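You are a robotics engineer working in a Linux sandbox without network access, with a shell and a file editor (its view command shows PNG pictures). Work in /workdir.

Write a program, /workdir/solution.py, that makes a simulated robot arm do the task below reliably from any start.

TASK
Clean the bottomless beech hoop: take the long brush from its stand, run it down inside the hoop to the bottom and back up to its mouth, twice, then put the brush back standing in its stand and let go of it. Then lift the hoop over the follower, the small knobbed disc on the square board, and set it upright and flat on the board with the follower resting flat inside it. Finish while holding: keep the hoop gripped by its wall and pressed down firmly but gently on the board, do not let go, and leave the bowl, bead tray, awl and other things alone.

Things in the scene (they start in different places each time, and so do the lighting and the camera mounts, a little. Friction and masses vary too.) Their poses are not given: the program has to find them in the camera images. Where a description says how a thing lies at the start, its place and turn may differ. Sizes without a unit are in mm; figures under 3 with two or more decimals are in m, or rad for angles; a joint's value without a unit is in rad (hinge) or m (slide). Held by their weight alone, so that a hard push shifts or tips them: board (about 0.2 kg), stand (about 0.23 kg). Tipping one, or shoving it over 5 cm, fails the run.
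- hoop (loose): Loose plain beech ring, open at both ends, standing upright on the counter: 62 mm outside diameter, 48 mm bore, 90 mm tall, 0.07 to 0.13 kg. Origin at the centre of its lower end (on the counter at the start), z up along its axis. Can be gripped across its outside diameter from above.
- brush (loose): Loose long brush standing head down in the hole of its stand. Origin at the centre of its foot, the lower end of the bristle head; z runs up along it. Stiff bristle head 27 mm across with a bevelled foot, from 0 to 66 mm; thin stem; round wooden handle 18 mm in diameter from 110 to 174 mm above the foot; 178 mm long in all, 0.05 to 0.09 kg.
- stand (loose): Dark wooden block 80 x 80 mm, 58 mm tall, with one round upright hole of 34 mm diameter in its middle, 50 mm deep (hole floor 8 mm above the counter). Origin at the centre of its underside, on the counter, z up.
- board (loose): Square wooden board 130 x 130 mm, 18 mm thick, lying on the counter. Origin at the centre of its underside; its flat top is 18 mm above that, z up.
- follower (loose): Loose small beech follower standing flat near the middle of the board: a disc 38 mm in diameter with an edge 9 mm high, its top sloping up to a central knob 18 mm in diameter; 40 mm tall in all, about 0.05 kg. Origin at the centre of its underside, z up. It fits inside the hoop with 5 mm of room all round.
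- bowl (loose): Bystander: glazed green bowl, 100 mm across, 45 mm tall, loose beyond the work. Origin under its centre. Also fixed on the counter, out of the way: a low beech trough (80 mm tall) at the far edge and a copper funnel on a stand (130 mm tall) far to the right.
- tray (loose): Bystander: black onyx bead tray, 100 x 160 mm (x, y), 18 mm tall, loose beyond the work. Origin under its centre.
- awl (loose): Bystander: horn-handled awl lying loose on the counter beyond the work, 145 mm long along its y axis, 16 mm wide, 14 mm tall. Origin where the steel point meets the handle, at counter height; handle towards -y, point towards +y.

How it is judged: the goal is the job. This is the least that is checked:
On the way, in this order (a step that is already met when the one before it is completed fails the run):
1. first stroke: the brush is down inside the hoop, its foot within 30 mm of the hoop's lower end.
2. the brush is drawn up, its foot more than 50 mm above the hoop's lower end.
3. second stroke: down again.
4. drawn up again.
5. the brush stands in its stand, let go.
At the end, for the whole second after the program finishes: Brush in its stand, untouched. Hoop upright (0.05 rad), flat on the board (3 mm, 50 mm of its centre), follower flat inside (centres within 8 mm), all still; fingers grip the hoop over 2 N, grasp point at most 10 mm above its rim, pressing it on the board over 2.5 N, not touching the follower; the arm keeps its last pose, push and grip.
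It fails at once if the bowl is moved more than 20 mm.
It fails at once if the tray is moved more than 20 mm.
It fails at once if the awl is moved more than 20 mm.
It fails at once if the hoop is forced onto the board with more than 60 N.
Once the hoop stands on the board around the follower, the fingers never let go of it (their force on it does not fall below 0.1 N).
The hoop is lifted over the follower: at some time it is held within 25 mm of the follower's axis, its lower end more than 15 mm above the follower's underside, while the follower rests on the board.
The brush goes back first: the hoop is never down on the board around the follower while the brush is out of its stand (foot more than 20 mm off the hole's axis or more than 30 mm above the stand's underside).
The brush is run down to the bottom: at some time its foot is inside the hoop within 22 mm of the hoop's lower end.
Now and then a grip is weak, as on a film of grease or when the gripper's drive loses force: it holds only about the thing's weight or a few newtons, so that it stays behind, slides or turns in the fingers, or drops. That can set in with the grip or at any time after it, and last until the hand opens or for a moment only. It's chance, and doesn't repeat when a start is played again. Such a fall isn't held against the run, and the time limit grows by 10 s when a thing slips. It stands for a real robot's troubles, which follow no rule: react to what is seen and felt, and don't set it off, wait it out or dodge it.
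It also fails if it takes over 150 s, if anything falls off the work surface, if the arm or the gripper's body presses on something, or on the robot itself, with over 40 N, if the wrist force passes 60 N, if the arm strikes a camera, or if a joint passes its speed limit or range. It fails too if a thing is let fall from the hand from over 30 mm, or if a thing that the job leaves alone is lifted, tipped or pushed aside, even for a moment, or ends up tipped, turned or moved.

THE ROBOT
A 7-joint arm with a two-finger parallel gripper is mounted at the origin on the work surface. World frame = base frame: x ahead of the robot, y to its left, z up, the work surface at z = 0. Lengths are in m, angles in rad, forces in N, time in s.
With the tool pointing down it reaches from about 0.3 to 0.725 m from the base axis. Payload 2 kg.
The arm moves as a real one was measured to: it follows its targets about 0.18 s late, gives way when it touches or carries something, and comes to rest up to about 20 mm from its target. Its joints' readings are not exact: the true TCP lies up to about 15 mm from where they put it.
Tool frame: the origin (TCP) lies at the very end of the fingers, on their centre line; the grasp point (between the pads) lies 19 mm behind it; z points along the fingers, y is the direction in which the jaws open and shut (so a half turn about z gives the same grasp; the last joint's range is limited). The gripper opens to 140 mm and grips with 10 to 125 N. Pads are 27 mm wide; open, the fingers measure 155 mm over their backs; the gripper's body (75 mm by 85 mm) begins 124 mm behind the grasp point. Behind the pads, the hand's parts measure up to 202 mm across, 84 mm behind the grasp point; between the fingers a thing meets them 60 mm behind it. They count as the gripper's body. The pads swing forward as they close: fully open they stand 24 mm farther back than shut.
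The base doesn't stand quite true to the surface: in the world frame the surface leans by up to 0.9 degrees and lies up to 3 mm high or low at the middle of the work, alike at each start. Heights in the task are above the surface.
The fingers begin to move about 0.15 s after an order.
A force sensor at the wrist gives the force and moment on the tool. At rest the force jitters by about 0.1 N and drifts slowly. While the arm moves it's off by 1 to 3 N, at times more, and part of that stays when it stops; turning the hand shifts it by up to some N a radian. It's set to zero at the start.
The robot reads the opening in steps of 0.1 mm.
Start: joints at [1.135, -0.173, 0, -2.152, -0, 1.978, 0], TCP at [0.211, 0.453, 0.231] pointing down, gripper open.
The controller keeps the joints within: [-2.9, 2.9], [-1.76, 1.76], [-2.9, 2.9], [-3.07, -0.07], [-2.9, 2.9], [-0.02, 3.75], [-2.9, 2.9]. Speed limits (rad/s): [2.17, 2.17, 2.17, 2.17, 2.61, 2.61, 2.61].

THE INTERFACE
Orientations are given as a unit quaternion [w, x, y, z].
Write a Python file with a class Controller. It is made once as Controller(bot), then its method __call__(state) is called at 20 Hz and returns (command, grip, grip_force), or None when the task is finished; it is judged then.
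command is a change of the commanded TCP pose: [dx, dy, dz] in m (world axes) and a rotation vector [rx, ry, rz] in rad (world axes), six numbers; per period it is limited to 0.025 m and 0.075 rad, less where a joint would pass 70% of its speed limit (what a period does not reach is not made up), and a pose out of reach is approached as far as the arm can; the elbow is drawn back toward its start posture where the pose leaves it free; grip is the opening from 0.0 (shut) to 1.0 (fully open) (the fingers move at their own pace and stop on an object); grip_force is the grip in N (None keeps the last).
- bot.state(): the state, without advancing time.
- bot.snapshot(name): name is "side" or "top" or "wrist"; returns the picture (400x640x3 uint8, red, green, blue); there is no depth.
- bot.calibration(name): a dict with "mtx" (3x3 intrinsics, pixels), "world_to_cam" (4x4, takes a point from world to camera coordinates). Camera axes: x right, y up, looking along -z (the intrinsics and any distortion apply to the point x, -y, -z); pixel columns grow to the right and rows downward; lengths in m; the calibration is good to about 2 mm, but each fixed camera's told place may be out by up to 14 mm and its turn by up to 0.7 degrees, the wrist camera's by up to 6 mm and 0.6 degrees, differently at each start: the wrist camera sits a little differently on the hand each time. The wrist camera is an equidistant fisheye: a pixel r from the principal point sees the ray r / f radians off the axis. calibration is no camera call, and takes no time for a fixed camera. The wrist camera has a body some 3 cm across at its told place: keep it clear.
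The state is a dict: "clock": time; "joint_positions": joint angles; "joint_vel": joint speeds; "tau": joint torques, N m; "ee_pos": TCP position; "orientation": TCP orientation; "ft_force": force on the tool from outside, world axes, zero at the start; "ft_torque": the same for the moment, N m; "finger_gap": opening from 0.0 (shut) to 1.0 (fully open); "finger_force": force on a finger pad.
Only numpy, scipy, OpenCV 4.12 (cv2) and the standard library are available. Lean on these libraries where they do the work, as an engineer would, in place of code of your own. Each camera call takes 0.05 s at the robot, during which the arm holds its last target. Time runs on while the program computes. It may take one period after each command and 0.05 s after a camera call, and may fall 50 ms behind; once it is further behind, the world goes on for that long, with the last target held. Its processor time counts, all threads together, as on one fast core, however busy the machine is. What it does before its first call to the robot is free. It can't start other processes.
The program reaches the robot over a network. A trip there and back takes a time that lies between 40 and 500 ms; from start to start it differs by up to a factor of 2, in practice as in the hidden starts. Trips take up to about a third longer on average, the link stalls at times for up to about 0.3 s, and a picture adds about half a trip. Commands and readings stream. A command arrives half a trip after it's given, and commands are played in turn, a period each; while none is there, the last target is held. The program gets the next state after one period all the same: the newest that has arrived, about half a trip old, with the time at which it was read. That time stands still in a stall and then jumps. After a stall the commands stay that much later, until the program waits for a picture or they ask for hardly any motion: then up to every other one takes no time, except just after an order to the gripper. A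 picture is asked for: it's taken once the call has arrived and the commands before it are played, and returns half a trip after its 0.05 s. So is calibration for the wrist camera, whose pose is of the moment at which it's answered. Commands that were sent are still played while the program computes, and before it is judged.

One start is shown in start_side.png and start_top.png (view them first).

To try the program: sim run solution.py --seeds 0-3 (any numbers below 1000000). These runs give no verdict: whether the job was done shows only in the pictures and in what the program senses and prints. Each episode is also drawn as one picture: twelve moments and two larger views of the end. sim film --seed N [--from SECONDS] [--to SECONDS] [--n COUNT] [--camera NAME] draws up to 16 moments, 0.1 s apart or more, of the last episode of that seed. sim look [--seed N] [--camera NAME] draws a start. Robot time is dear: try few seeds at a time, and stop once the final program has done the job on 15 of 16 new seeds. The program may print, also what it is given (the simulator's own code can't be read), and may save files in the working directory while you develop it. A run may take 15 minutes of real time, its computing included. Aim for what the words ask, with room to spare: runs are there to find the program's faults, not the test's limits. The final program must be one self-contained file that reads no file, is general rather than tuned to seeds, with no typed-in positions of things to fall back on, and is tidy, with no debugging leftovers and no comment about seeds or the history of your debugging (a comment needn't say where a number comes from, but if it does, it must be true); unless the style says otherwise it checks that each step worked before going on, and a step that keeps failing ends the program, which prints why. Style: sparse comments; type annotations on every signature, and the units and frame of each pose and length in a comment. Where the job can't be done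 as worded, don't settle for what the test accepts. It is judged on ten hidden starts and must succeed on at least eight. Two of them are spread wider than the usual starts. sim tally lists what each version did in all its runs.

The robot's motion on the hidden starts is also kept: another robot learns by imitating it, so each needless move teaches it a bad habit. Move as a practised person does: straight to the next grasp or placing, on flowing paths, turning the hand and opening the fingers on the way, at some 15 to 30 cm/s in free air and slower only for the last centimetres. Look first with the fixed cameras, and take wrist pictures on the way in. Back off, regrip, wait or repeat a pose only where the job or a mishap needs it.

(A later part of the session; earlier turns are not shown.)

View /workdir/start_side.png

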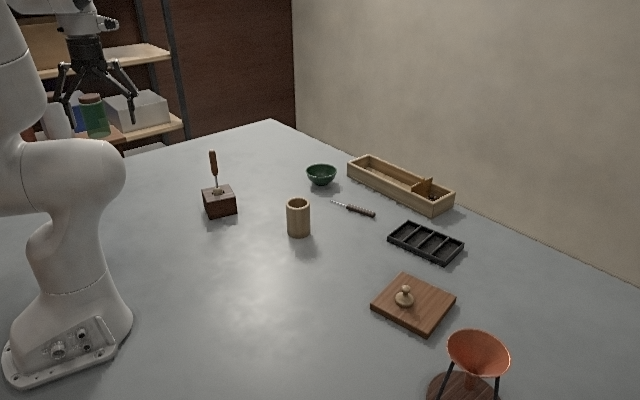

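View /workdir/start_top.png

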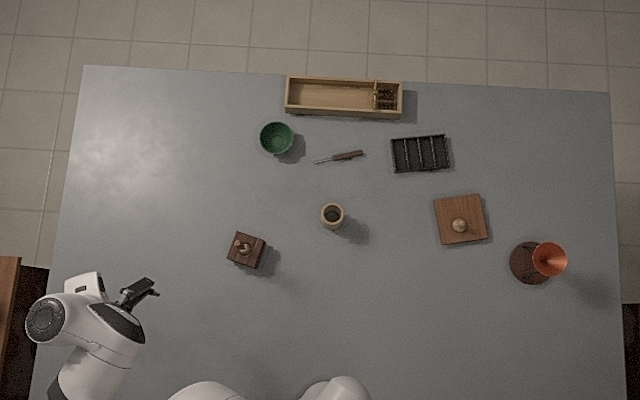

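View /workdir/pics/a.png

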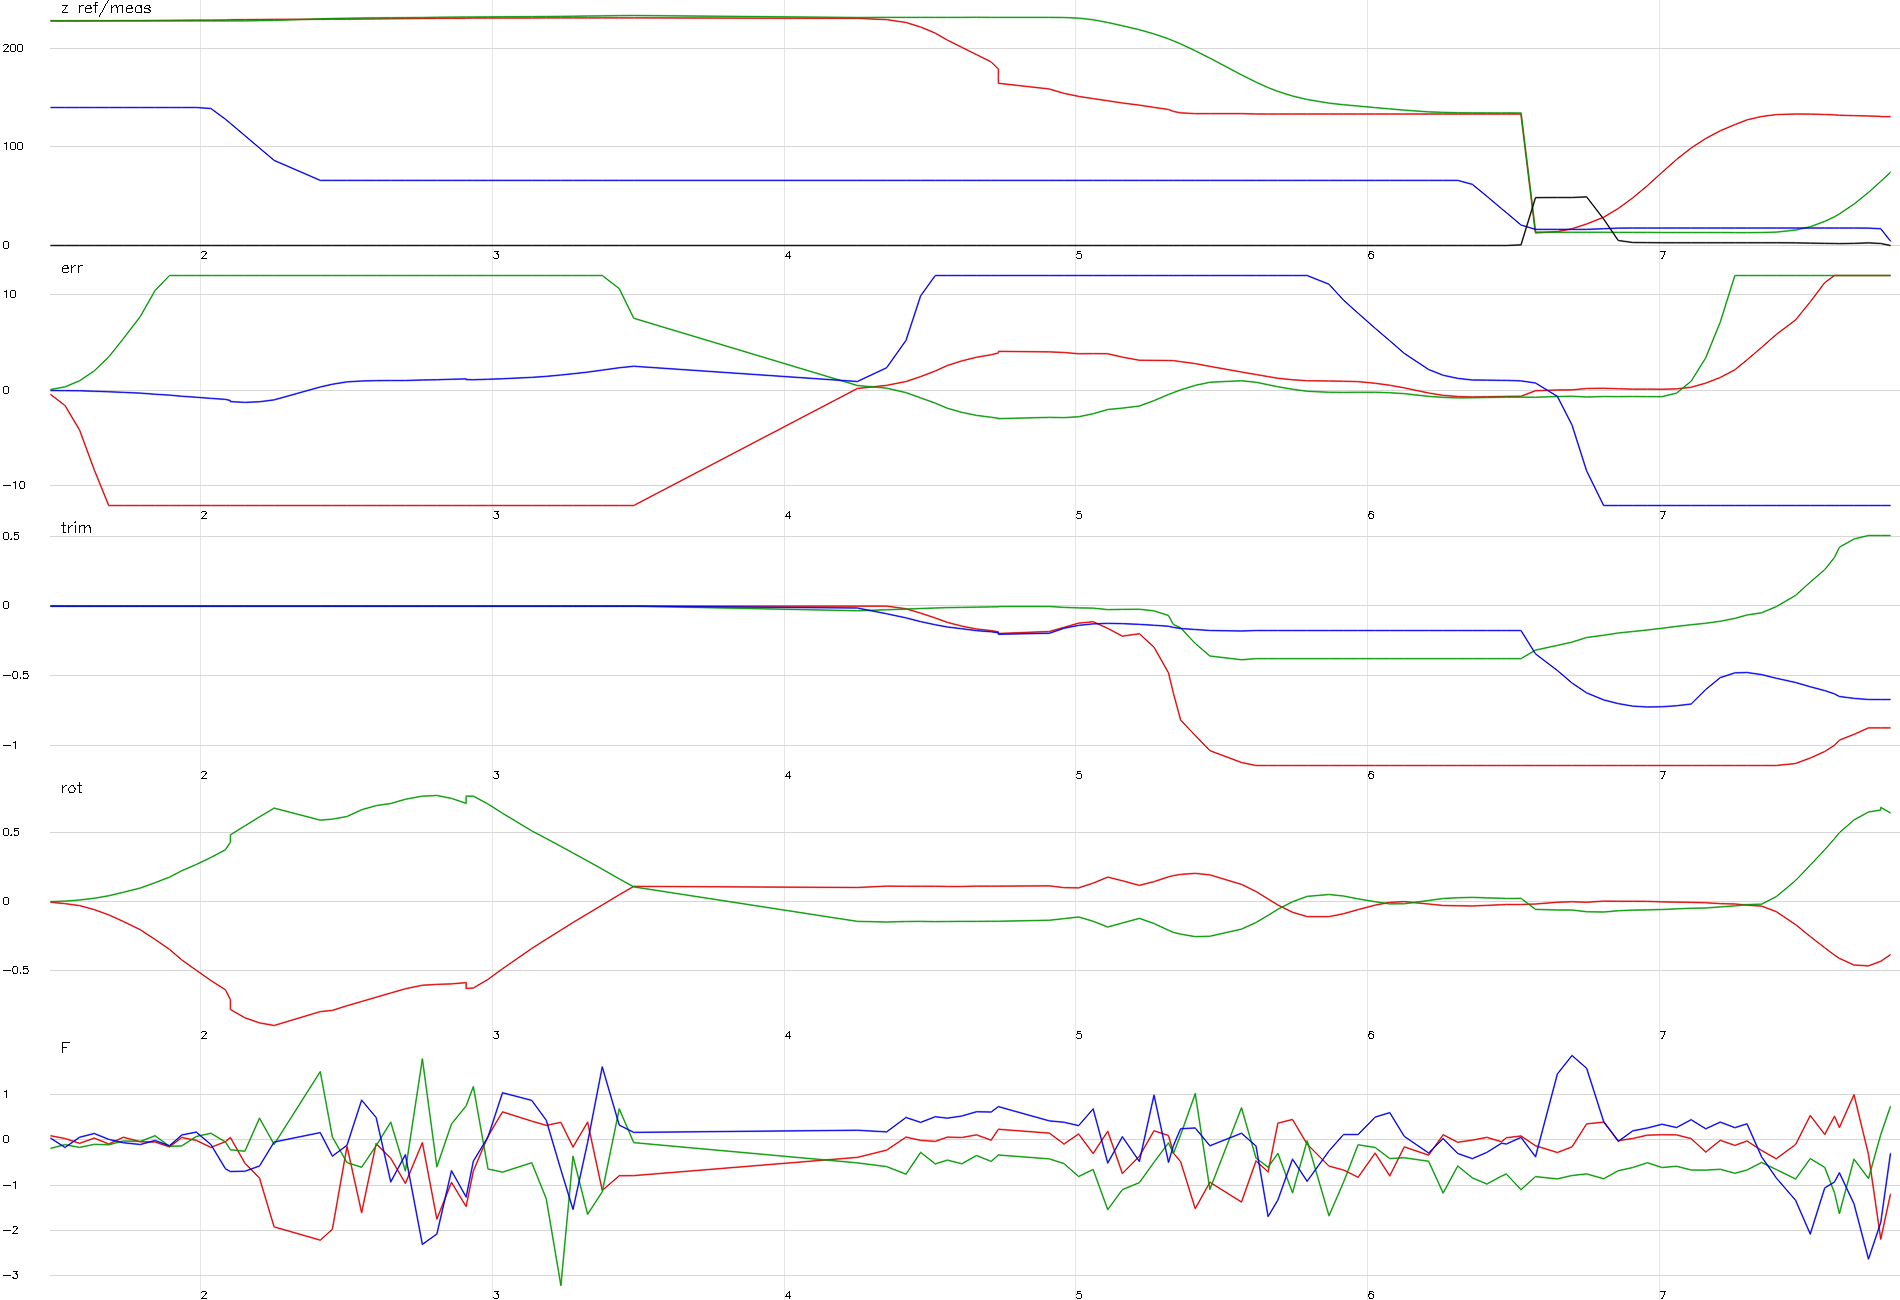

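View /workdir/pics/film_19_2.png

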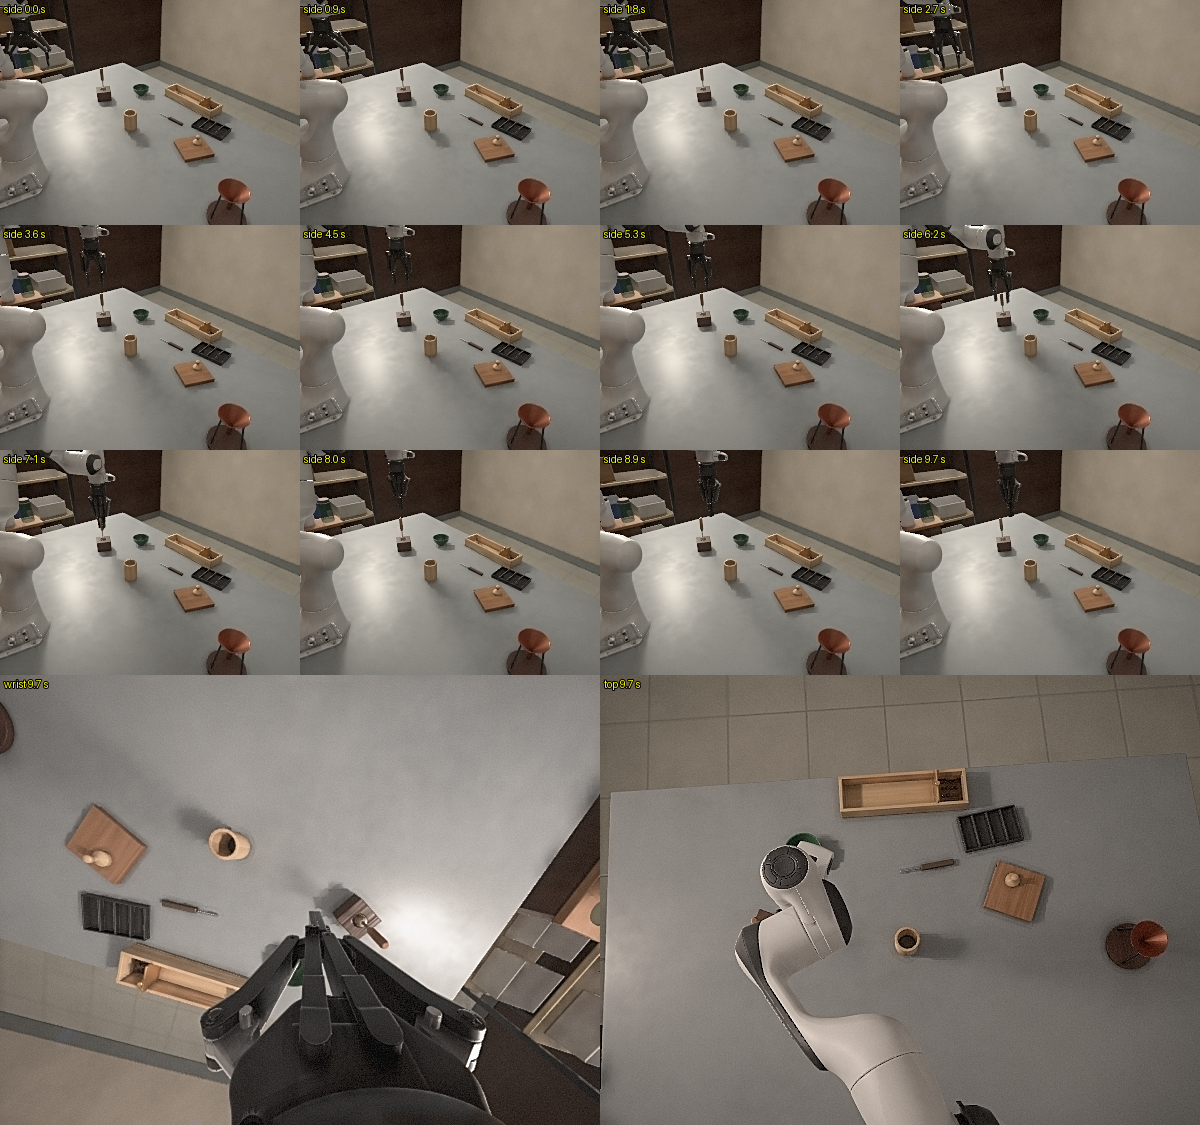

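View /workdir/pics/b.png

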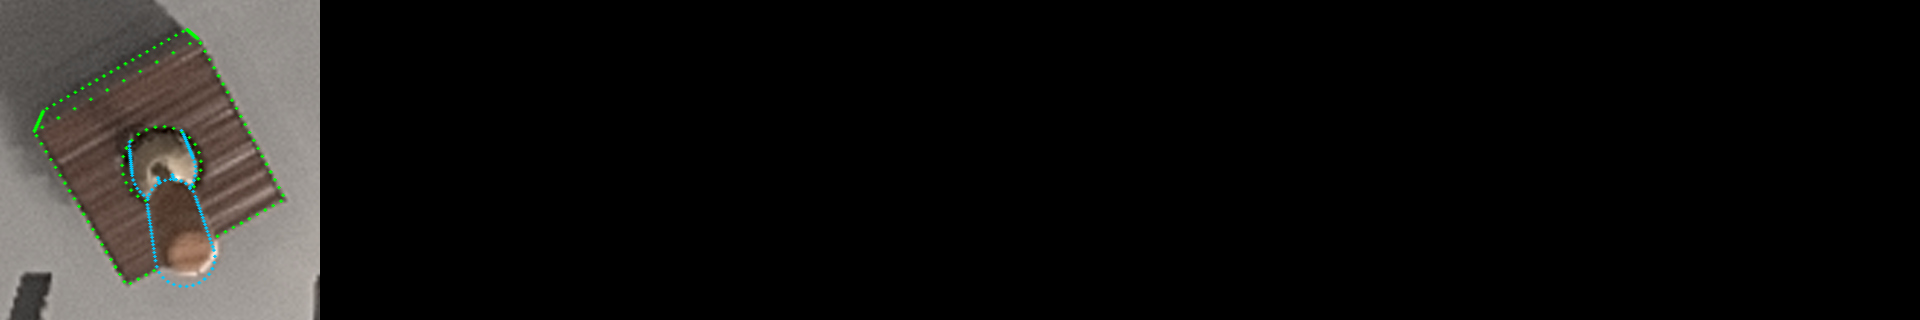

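```bash
cd /workdir; sim run dev.py --seeds 2-4 | grep -v '^ *File\|^      *[~^ytr]' ; python3 rep.py -3 -2 -1
```

View /workdir/pics/a.png

View /workdir/pics/b.png

```text
seed 2: ran (34.22 s)
  peaks (forces smoothed over 0.04 s; joint_speed as a share of its limit): {'wrist_N': 10.68, 'joint_speed': 0.37}
  printed:
    1799219857.990
seed 3: ran (36.6 s)
  peaks (forces smoothed over 0.04 s; joint_speed as a share of its limit): {'wrist_N': 13.57, 'joint_speed': 0.26}
  printed:
    1799219858.326
seed 4: ran (31.6 s)
  peaks (forces smoothed over 0.04 s; joint_speed as a share of its limit): {'wrist_N': 10.08, 'joint_speed': 0.27}
  printed:
    1799219862.425
seed 2 drawn, picture: /workdir/pics/film_22_2.png
seed 3 drawn, picture: /workdir/pics/film_22_3.png
seed 4 drawn, picture: /workdir/pics/film_22_4.png
3 run
1.5 take_brush/move | 3.3 take_brush/look/hold | 4.2 take_brush/move | 5.4 take_brush/move/wait_for | 5.6 take_brush/move | 5.6 take_brush/grip/wait_for | 6.5 clean_hoop/move | 8.9 clean_hoop/look/hold | 9.9 clean_hoop/move | 12.7 return_brush/move | 15.2 return_brush/look/hold | 16.2 return_brush/move | 16.6 return_brush/move/wait_for | 17.0 return_brush/move | 18.2 return_brush/hold | 18.7 return_brush/release/hold | 19.2 take_hoop/move | 21.5 take_hoop/look/hold | 22.6 take_hoop/move | 23.6 take_hoop/grip/wait_for | 24.3 place_hoop/move | 26.2 place_hoop/look/hold | 27.2 place_hoop/move | 28.4 place_hoop/move/wait_for | 28.9 place_hoop/move | 29.4 place_hoop | 30.0 place_hoop/hold | 31.6 place_hoop/look/hold | 32.7 
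cpu [0.08, 0.04] delay 12
 v 2 locate stand shift [0.2 4.5 4.4] rot [-0.  -0.   1.2] sup 0.60 at [536.7 373.8   4.4]
 v 2 locate stand shift [-0.1  0.   0.7] rot [-0. -0.  0.] sup 0.61 at [536.6 373.6   5. ]
 v 2 locate stand shift [-0.2  0.1  0.4] rot [-0.  -0.  -0.1] sup 0.65 at [536.5 373.5   5.4]
 v 2 locate stand shift [ 0. -0.  0.] rot [-0. -0. -0.] sup 0.65 at [536.5 373.5   5.4]
 v 2 take_brush brush shift [0.4 0.4 0.1] rot [0.2 0.3 0. ] sup 0.61 at [536.3 374.   13.5]
 v 3 locate hoop shift [ 2.1 -6.6 -4. ] rot [-0. -0. -0.] sup 0.66 at [481.9  21.1   1.1]
 v 3 locate hoop shift [ 0.4  0.  -2.4] rot [-0. -0. -0.] sup 0.70 at [482.3  21.2  -1.3]
 v 3 check_in_hand brush shift [-1.  -0.3 -1.6] rot [ 0.1 -0.1  0. ] sup 0.66 at [478.4  27.6 122.1]
 v 4 locate stand shift [-2.  -4.5 -0.7] rot [-0.  -0.   0.2] sup 0.67 at [539.7 369.7   4.7]
 v 4 locate stand shift [ 0.  -0.  -0.1] rot [-0. -0.  0.] sup 0.65 at [539.8 369.7   4.5]
 v 4 check_in_hand brush shift [-1.   0.1  0.1] rot [-0.1  0.5  0. ] sup 0.64 at [534.8 369.9  85.2]
 v 5 locate hoop shift [-0.9  2.3  1.2] rot [-0.  -0.   0.1] sup 0.55 at [481.4  23.5  -0.2]
 v 5 locate hoop shift [-1.  -1.   3.4] rot [-0.  -0.   0.1] sup 0.54 at [480.4  22.5   3.3]
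 v 6 locate board shift [-6.8 -3.9  7.4] rot [-0.   0.   0.1] sup 0.95 at [ 597.2 -275.    12.4]
 v 6 locate board shift [0.1 0.  0.3] rot [-0.  0.  0.] sup 0.95 at [ 597.2 -274.9   12.7]
 v 6 place_hoop foll shift [ 0.2  4.1 -0. ] rot [ 0. -0. -0.] sup 0.62 at [ 624.8 -271.2   30.7]
 v 6 check_in_hand hoop shift [ 1.2 -0.   0.6] rot [-0.2 -1.6 -0. ] sup 0.66 at [ 650.3 -198.3   83.4]
1.8 take_brush/move | 4.3 take_brush/look/hold | 5.4 take_brush/move | 6.8 take_brush/grip/wait_for | 7.8 clean_hoop/move | 9.6 clean_hoop/look/hold | 10.7 clean_hoop/move | 11.0 clean_hoop/move/wait_for | 11.6 clean_hoop/move | 14.1 return_brush/move | 16.1 return_brush/look/hold | 17.3 return_brush/move | 17.6 return_brush/move/wait_for | 18.6 return_brush/move | 19.7 return_brush/hold | 20.3 return_brush/release/hold | 20.7 take_hoop/move | 22.6 take_hoop/look/hold | 23.7 take_hoop/move | 24.9 take_hoop/grip/wait_for | 25.8 place_hoop/move | 28.5 place_hoop/look/hold | 29.6 place_hoop/move | 30.8 place_hoop/move/wait_for | 31.2 place_hoop/move | 31.8 place_hoop | 32.4 place_hoop/hold | 33.9 place_hoop/look/hold | 35.0 
cpu [0.08, 0.05, 0.05] delay 14
 v 2 locate stand shift [ 14.7 -12.   -3.7] rot [-0.  -0.  -0.2] sup 0.64 at [503.8  39.6  -3.7]
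 v 2 locate stand shift [ 0.1 -0.1 -0.4] rot [-0.  0.  0.] sup 0.64 at [503.9  39.7  -4.1]
 v 2 locate stand shift [-0. -0. -0.] rot [ 0.   0.  -0.1] sup 0.65 at [503.9  39.6  -4.1]
 v 2 locate stand shift [ 0.  0. -0.] rot [-0.  0. -0.] sup 0.64 at [503.9  39.6  -4.1]
 v 2 take_brush brush shift [-0.3  0.  -0. ] rot [-1.   0.1 -0. ] sup 0.46 at [503.8  39.3   3.8]
 v 3 locate hoop shift [-6.7 -3.7  3.6] rot [-0.  -0.1  0.1] sup 0.65 at [ 563.2 -190.    -0.5]
 v 3 locate hoop shift [-0.1 -0.   1.1] rot [-0.  -0.   0.1] sup 0.66 at [ 563.1 -190.     0.7]
 v 3 check_in_hand brush shift [-0.3  0.1  0.2] rot [-0.1 -0.4 -0. ] sup 0.38 at [ 570.9 -185.9  114.8]
 v 4 locate stand shift [-6.   1.4  7.1] rot [-0.  -0.   0.1] sup 0.75 at [500.7  34.5   3. ]
 v 4 locate stand shift [0.1 0.4 2.9] rot [-0.1 -0.  -0.3] sup 0.80 at [500.4  34.6   5.8]
 v 4 check_in_hand brush shift [-3.1  0.3  0.2] rot [-0.   1.6  0. ] sup 0.67 at [501.1  39.6  80.1]
 v 5 locate hoop shift [-0.3 -0.3  5.8] rot [ 0. -0.  0.] sup 0.51 at [ 562.8 -190.3    6.5]
 v 5 locate hoop shift [-0.1  0.   0.7] rot [ 0. -0.  0.] sup 0.53 at [ 562.7 -190.2    7.2]
 v 6 locate board shift [-1.  -3.  -0.4] rot [ 0.  -0.  -0.3] sup 0.86 at [548.5 319.   -4.4]
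 v 6 locate board shift [0. 0. 0.] rot [ 0. -0.  0.] sup 0.86 at [548.5 319.   -4.4]
 v 6 place_hoop foll shift [-1.3  2.5  0. ] rot [-0.  0. -0.] sup 0.57 at [584.  353.   13.6]
 v 6 check_in_hand hoop shift [-0.2 -0.2 -0.6] rot [ 0.  -0.4  0. ] sup 0.30 at [616.7 288.7  73.6]
1.3 take_brush/move | 3.0 take_brush/look/hold | 3.9 take_brush/move | 5.2 take_brush/grip/wait_for | 6.0 clean_hoop/move | 8.1 clean_hoop/look/hold | 9.0 clean_hoop/move | 9.3 clean_hoop/move/wait_for | 9.7 clean_hoop/move | 12.2 return_brush/move | 14.5 return_brush/look/hold | 15.3 return_brush/move | 16.9 return_brush/hold | 17.5 return_brush/release/hold | 17.8 take_hoop/move | 20.0 take_hoop/look/hold | 20.8 take_hoop/move | 21.8 take_hoop/grip/wait_for | 22.5 place_hoop/move | 24.3 place_hoop/look/hold | 25.2 place_hoop/move | 26.4 place_hoop/move/wait_for | 26.7 place_hoop/move | 27.2 place_hoop | 27.8 place_hoop/hold | 29.3 place_hoop/look/hold | 30.1 
cpu [0.07] delay 10
 v 2 locate stand shift [ 12.8 -19.7   3.1] rot [-0.  -0.   2.3] sup 0.49 at [487.1 288.5   3.1]
 v 2 locate stand shift [-0.2  0.1  1. ] rot [-0. -0.  0.] sup 0.51 at [486.9 288.3   4. ]
 v 2 locate stand shift [-0.   0.   0.1] rot [-0.1 -0.  -0. ] sup 0.55 at [486.8 288.3   4.1]
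 v 2 locate stand shift [-0.1  0.   0.3] rot [-0.1 -0.  -0. ] sup 0.56 at [486.8 288.2   4.4]
 v 2 take_brush brush shift [0.4 0.3 0.1] rot [-0.   0.5  0. ] sup 0.59 at [486.6 288.7  12.5]
 v 3 locate hoop shift [ 1.9 -9.5 -4.7] rot [ 0.  -0.  -0.3] sup 0.62 at [506.6  -6.   -0.7]
 v 3 locate hoop shift [ 0.3  0.1 -1.9] rot [ 0.  -0.  -0.1] sup 0.64 at [506.9  -5.9  -2.6]
 v 3 check_in_hand brush shift [-0.7  0.  -0.4] rot [-0.1 -0.2 -0. ] sup 0.65 at [505.5   3.4 122.8]
 v 4 locate stand shift [-1.9 -1.1  2.3] rot [-0. -0.  0.] sup 0.67 at [487.2 286.1   6.7]
 v 4 locate stand shift [0.  0.  0.3] rot [-0. -0. -0.] sup 0.66 at [487.2 286.1   7. ]
 v 4 check_in_hand brush shift [0.1 0.2 0.9] rot [-0.   0.1  0. ] sup 0.78 at [487.  286.4  87.2]
 v 5 locate hoop shift [-1.8  2.   3.2] rot [ 0.  -0.   0.3] sup 0.55 at [505.1  -4.    0.6]
 v 5 locate hoop shift [-0.  -0.   0.5] rot [ 0.  -0.   0.1] sup 0.56 at [505.1  -4.    1.1]
 v 6 locate board shift [-13.5 -10.7   7. ] rot [-0.   0.   0.6] sup 0.92 at [ 506.6 -321.9   11. ]
 v 6 locate board shift [ 0.3 -0.1  1. ] rot [-0.   0.   0.1] sup 0.92 at [ 506.8 -321.6   12.1]
 v 6 place_hoop foll shift [ 0.7  3.6 -0. ] rot [ 0. -0. -0.] sup 0.67 at [ 515.6 -312.9   30.1]
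 v 6 check_in_hand hoop shift [-0.   0.4  2.4] rot [-0.2 -1.4 -0. ] sup 0.72 at [ 544.1 -234.2   84.6]
```

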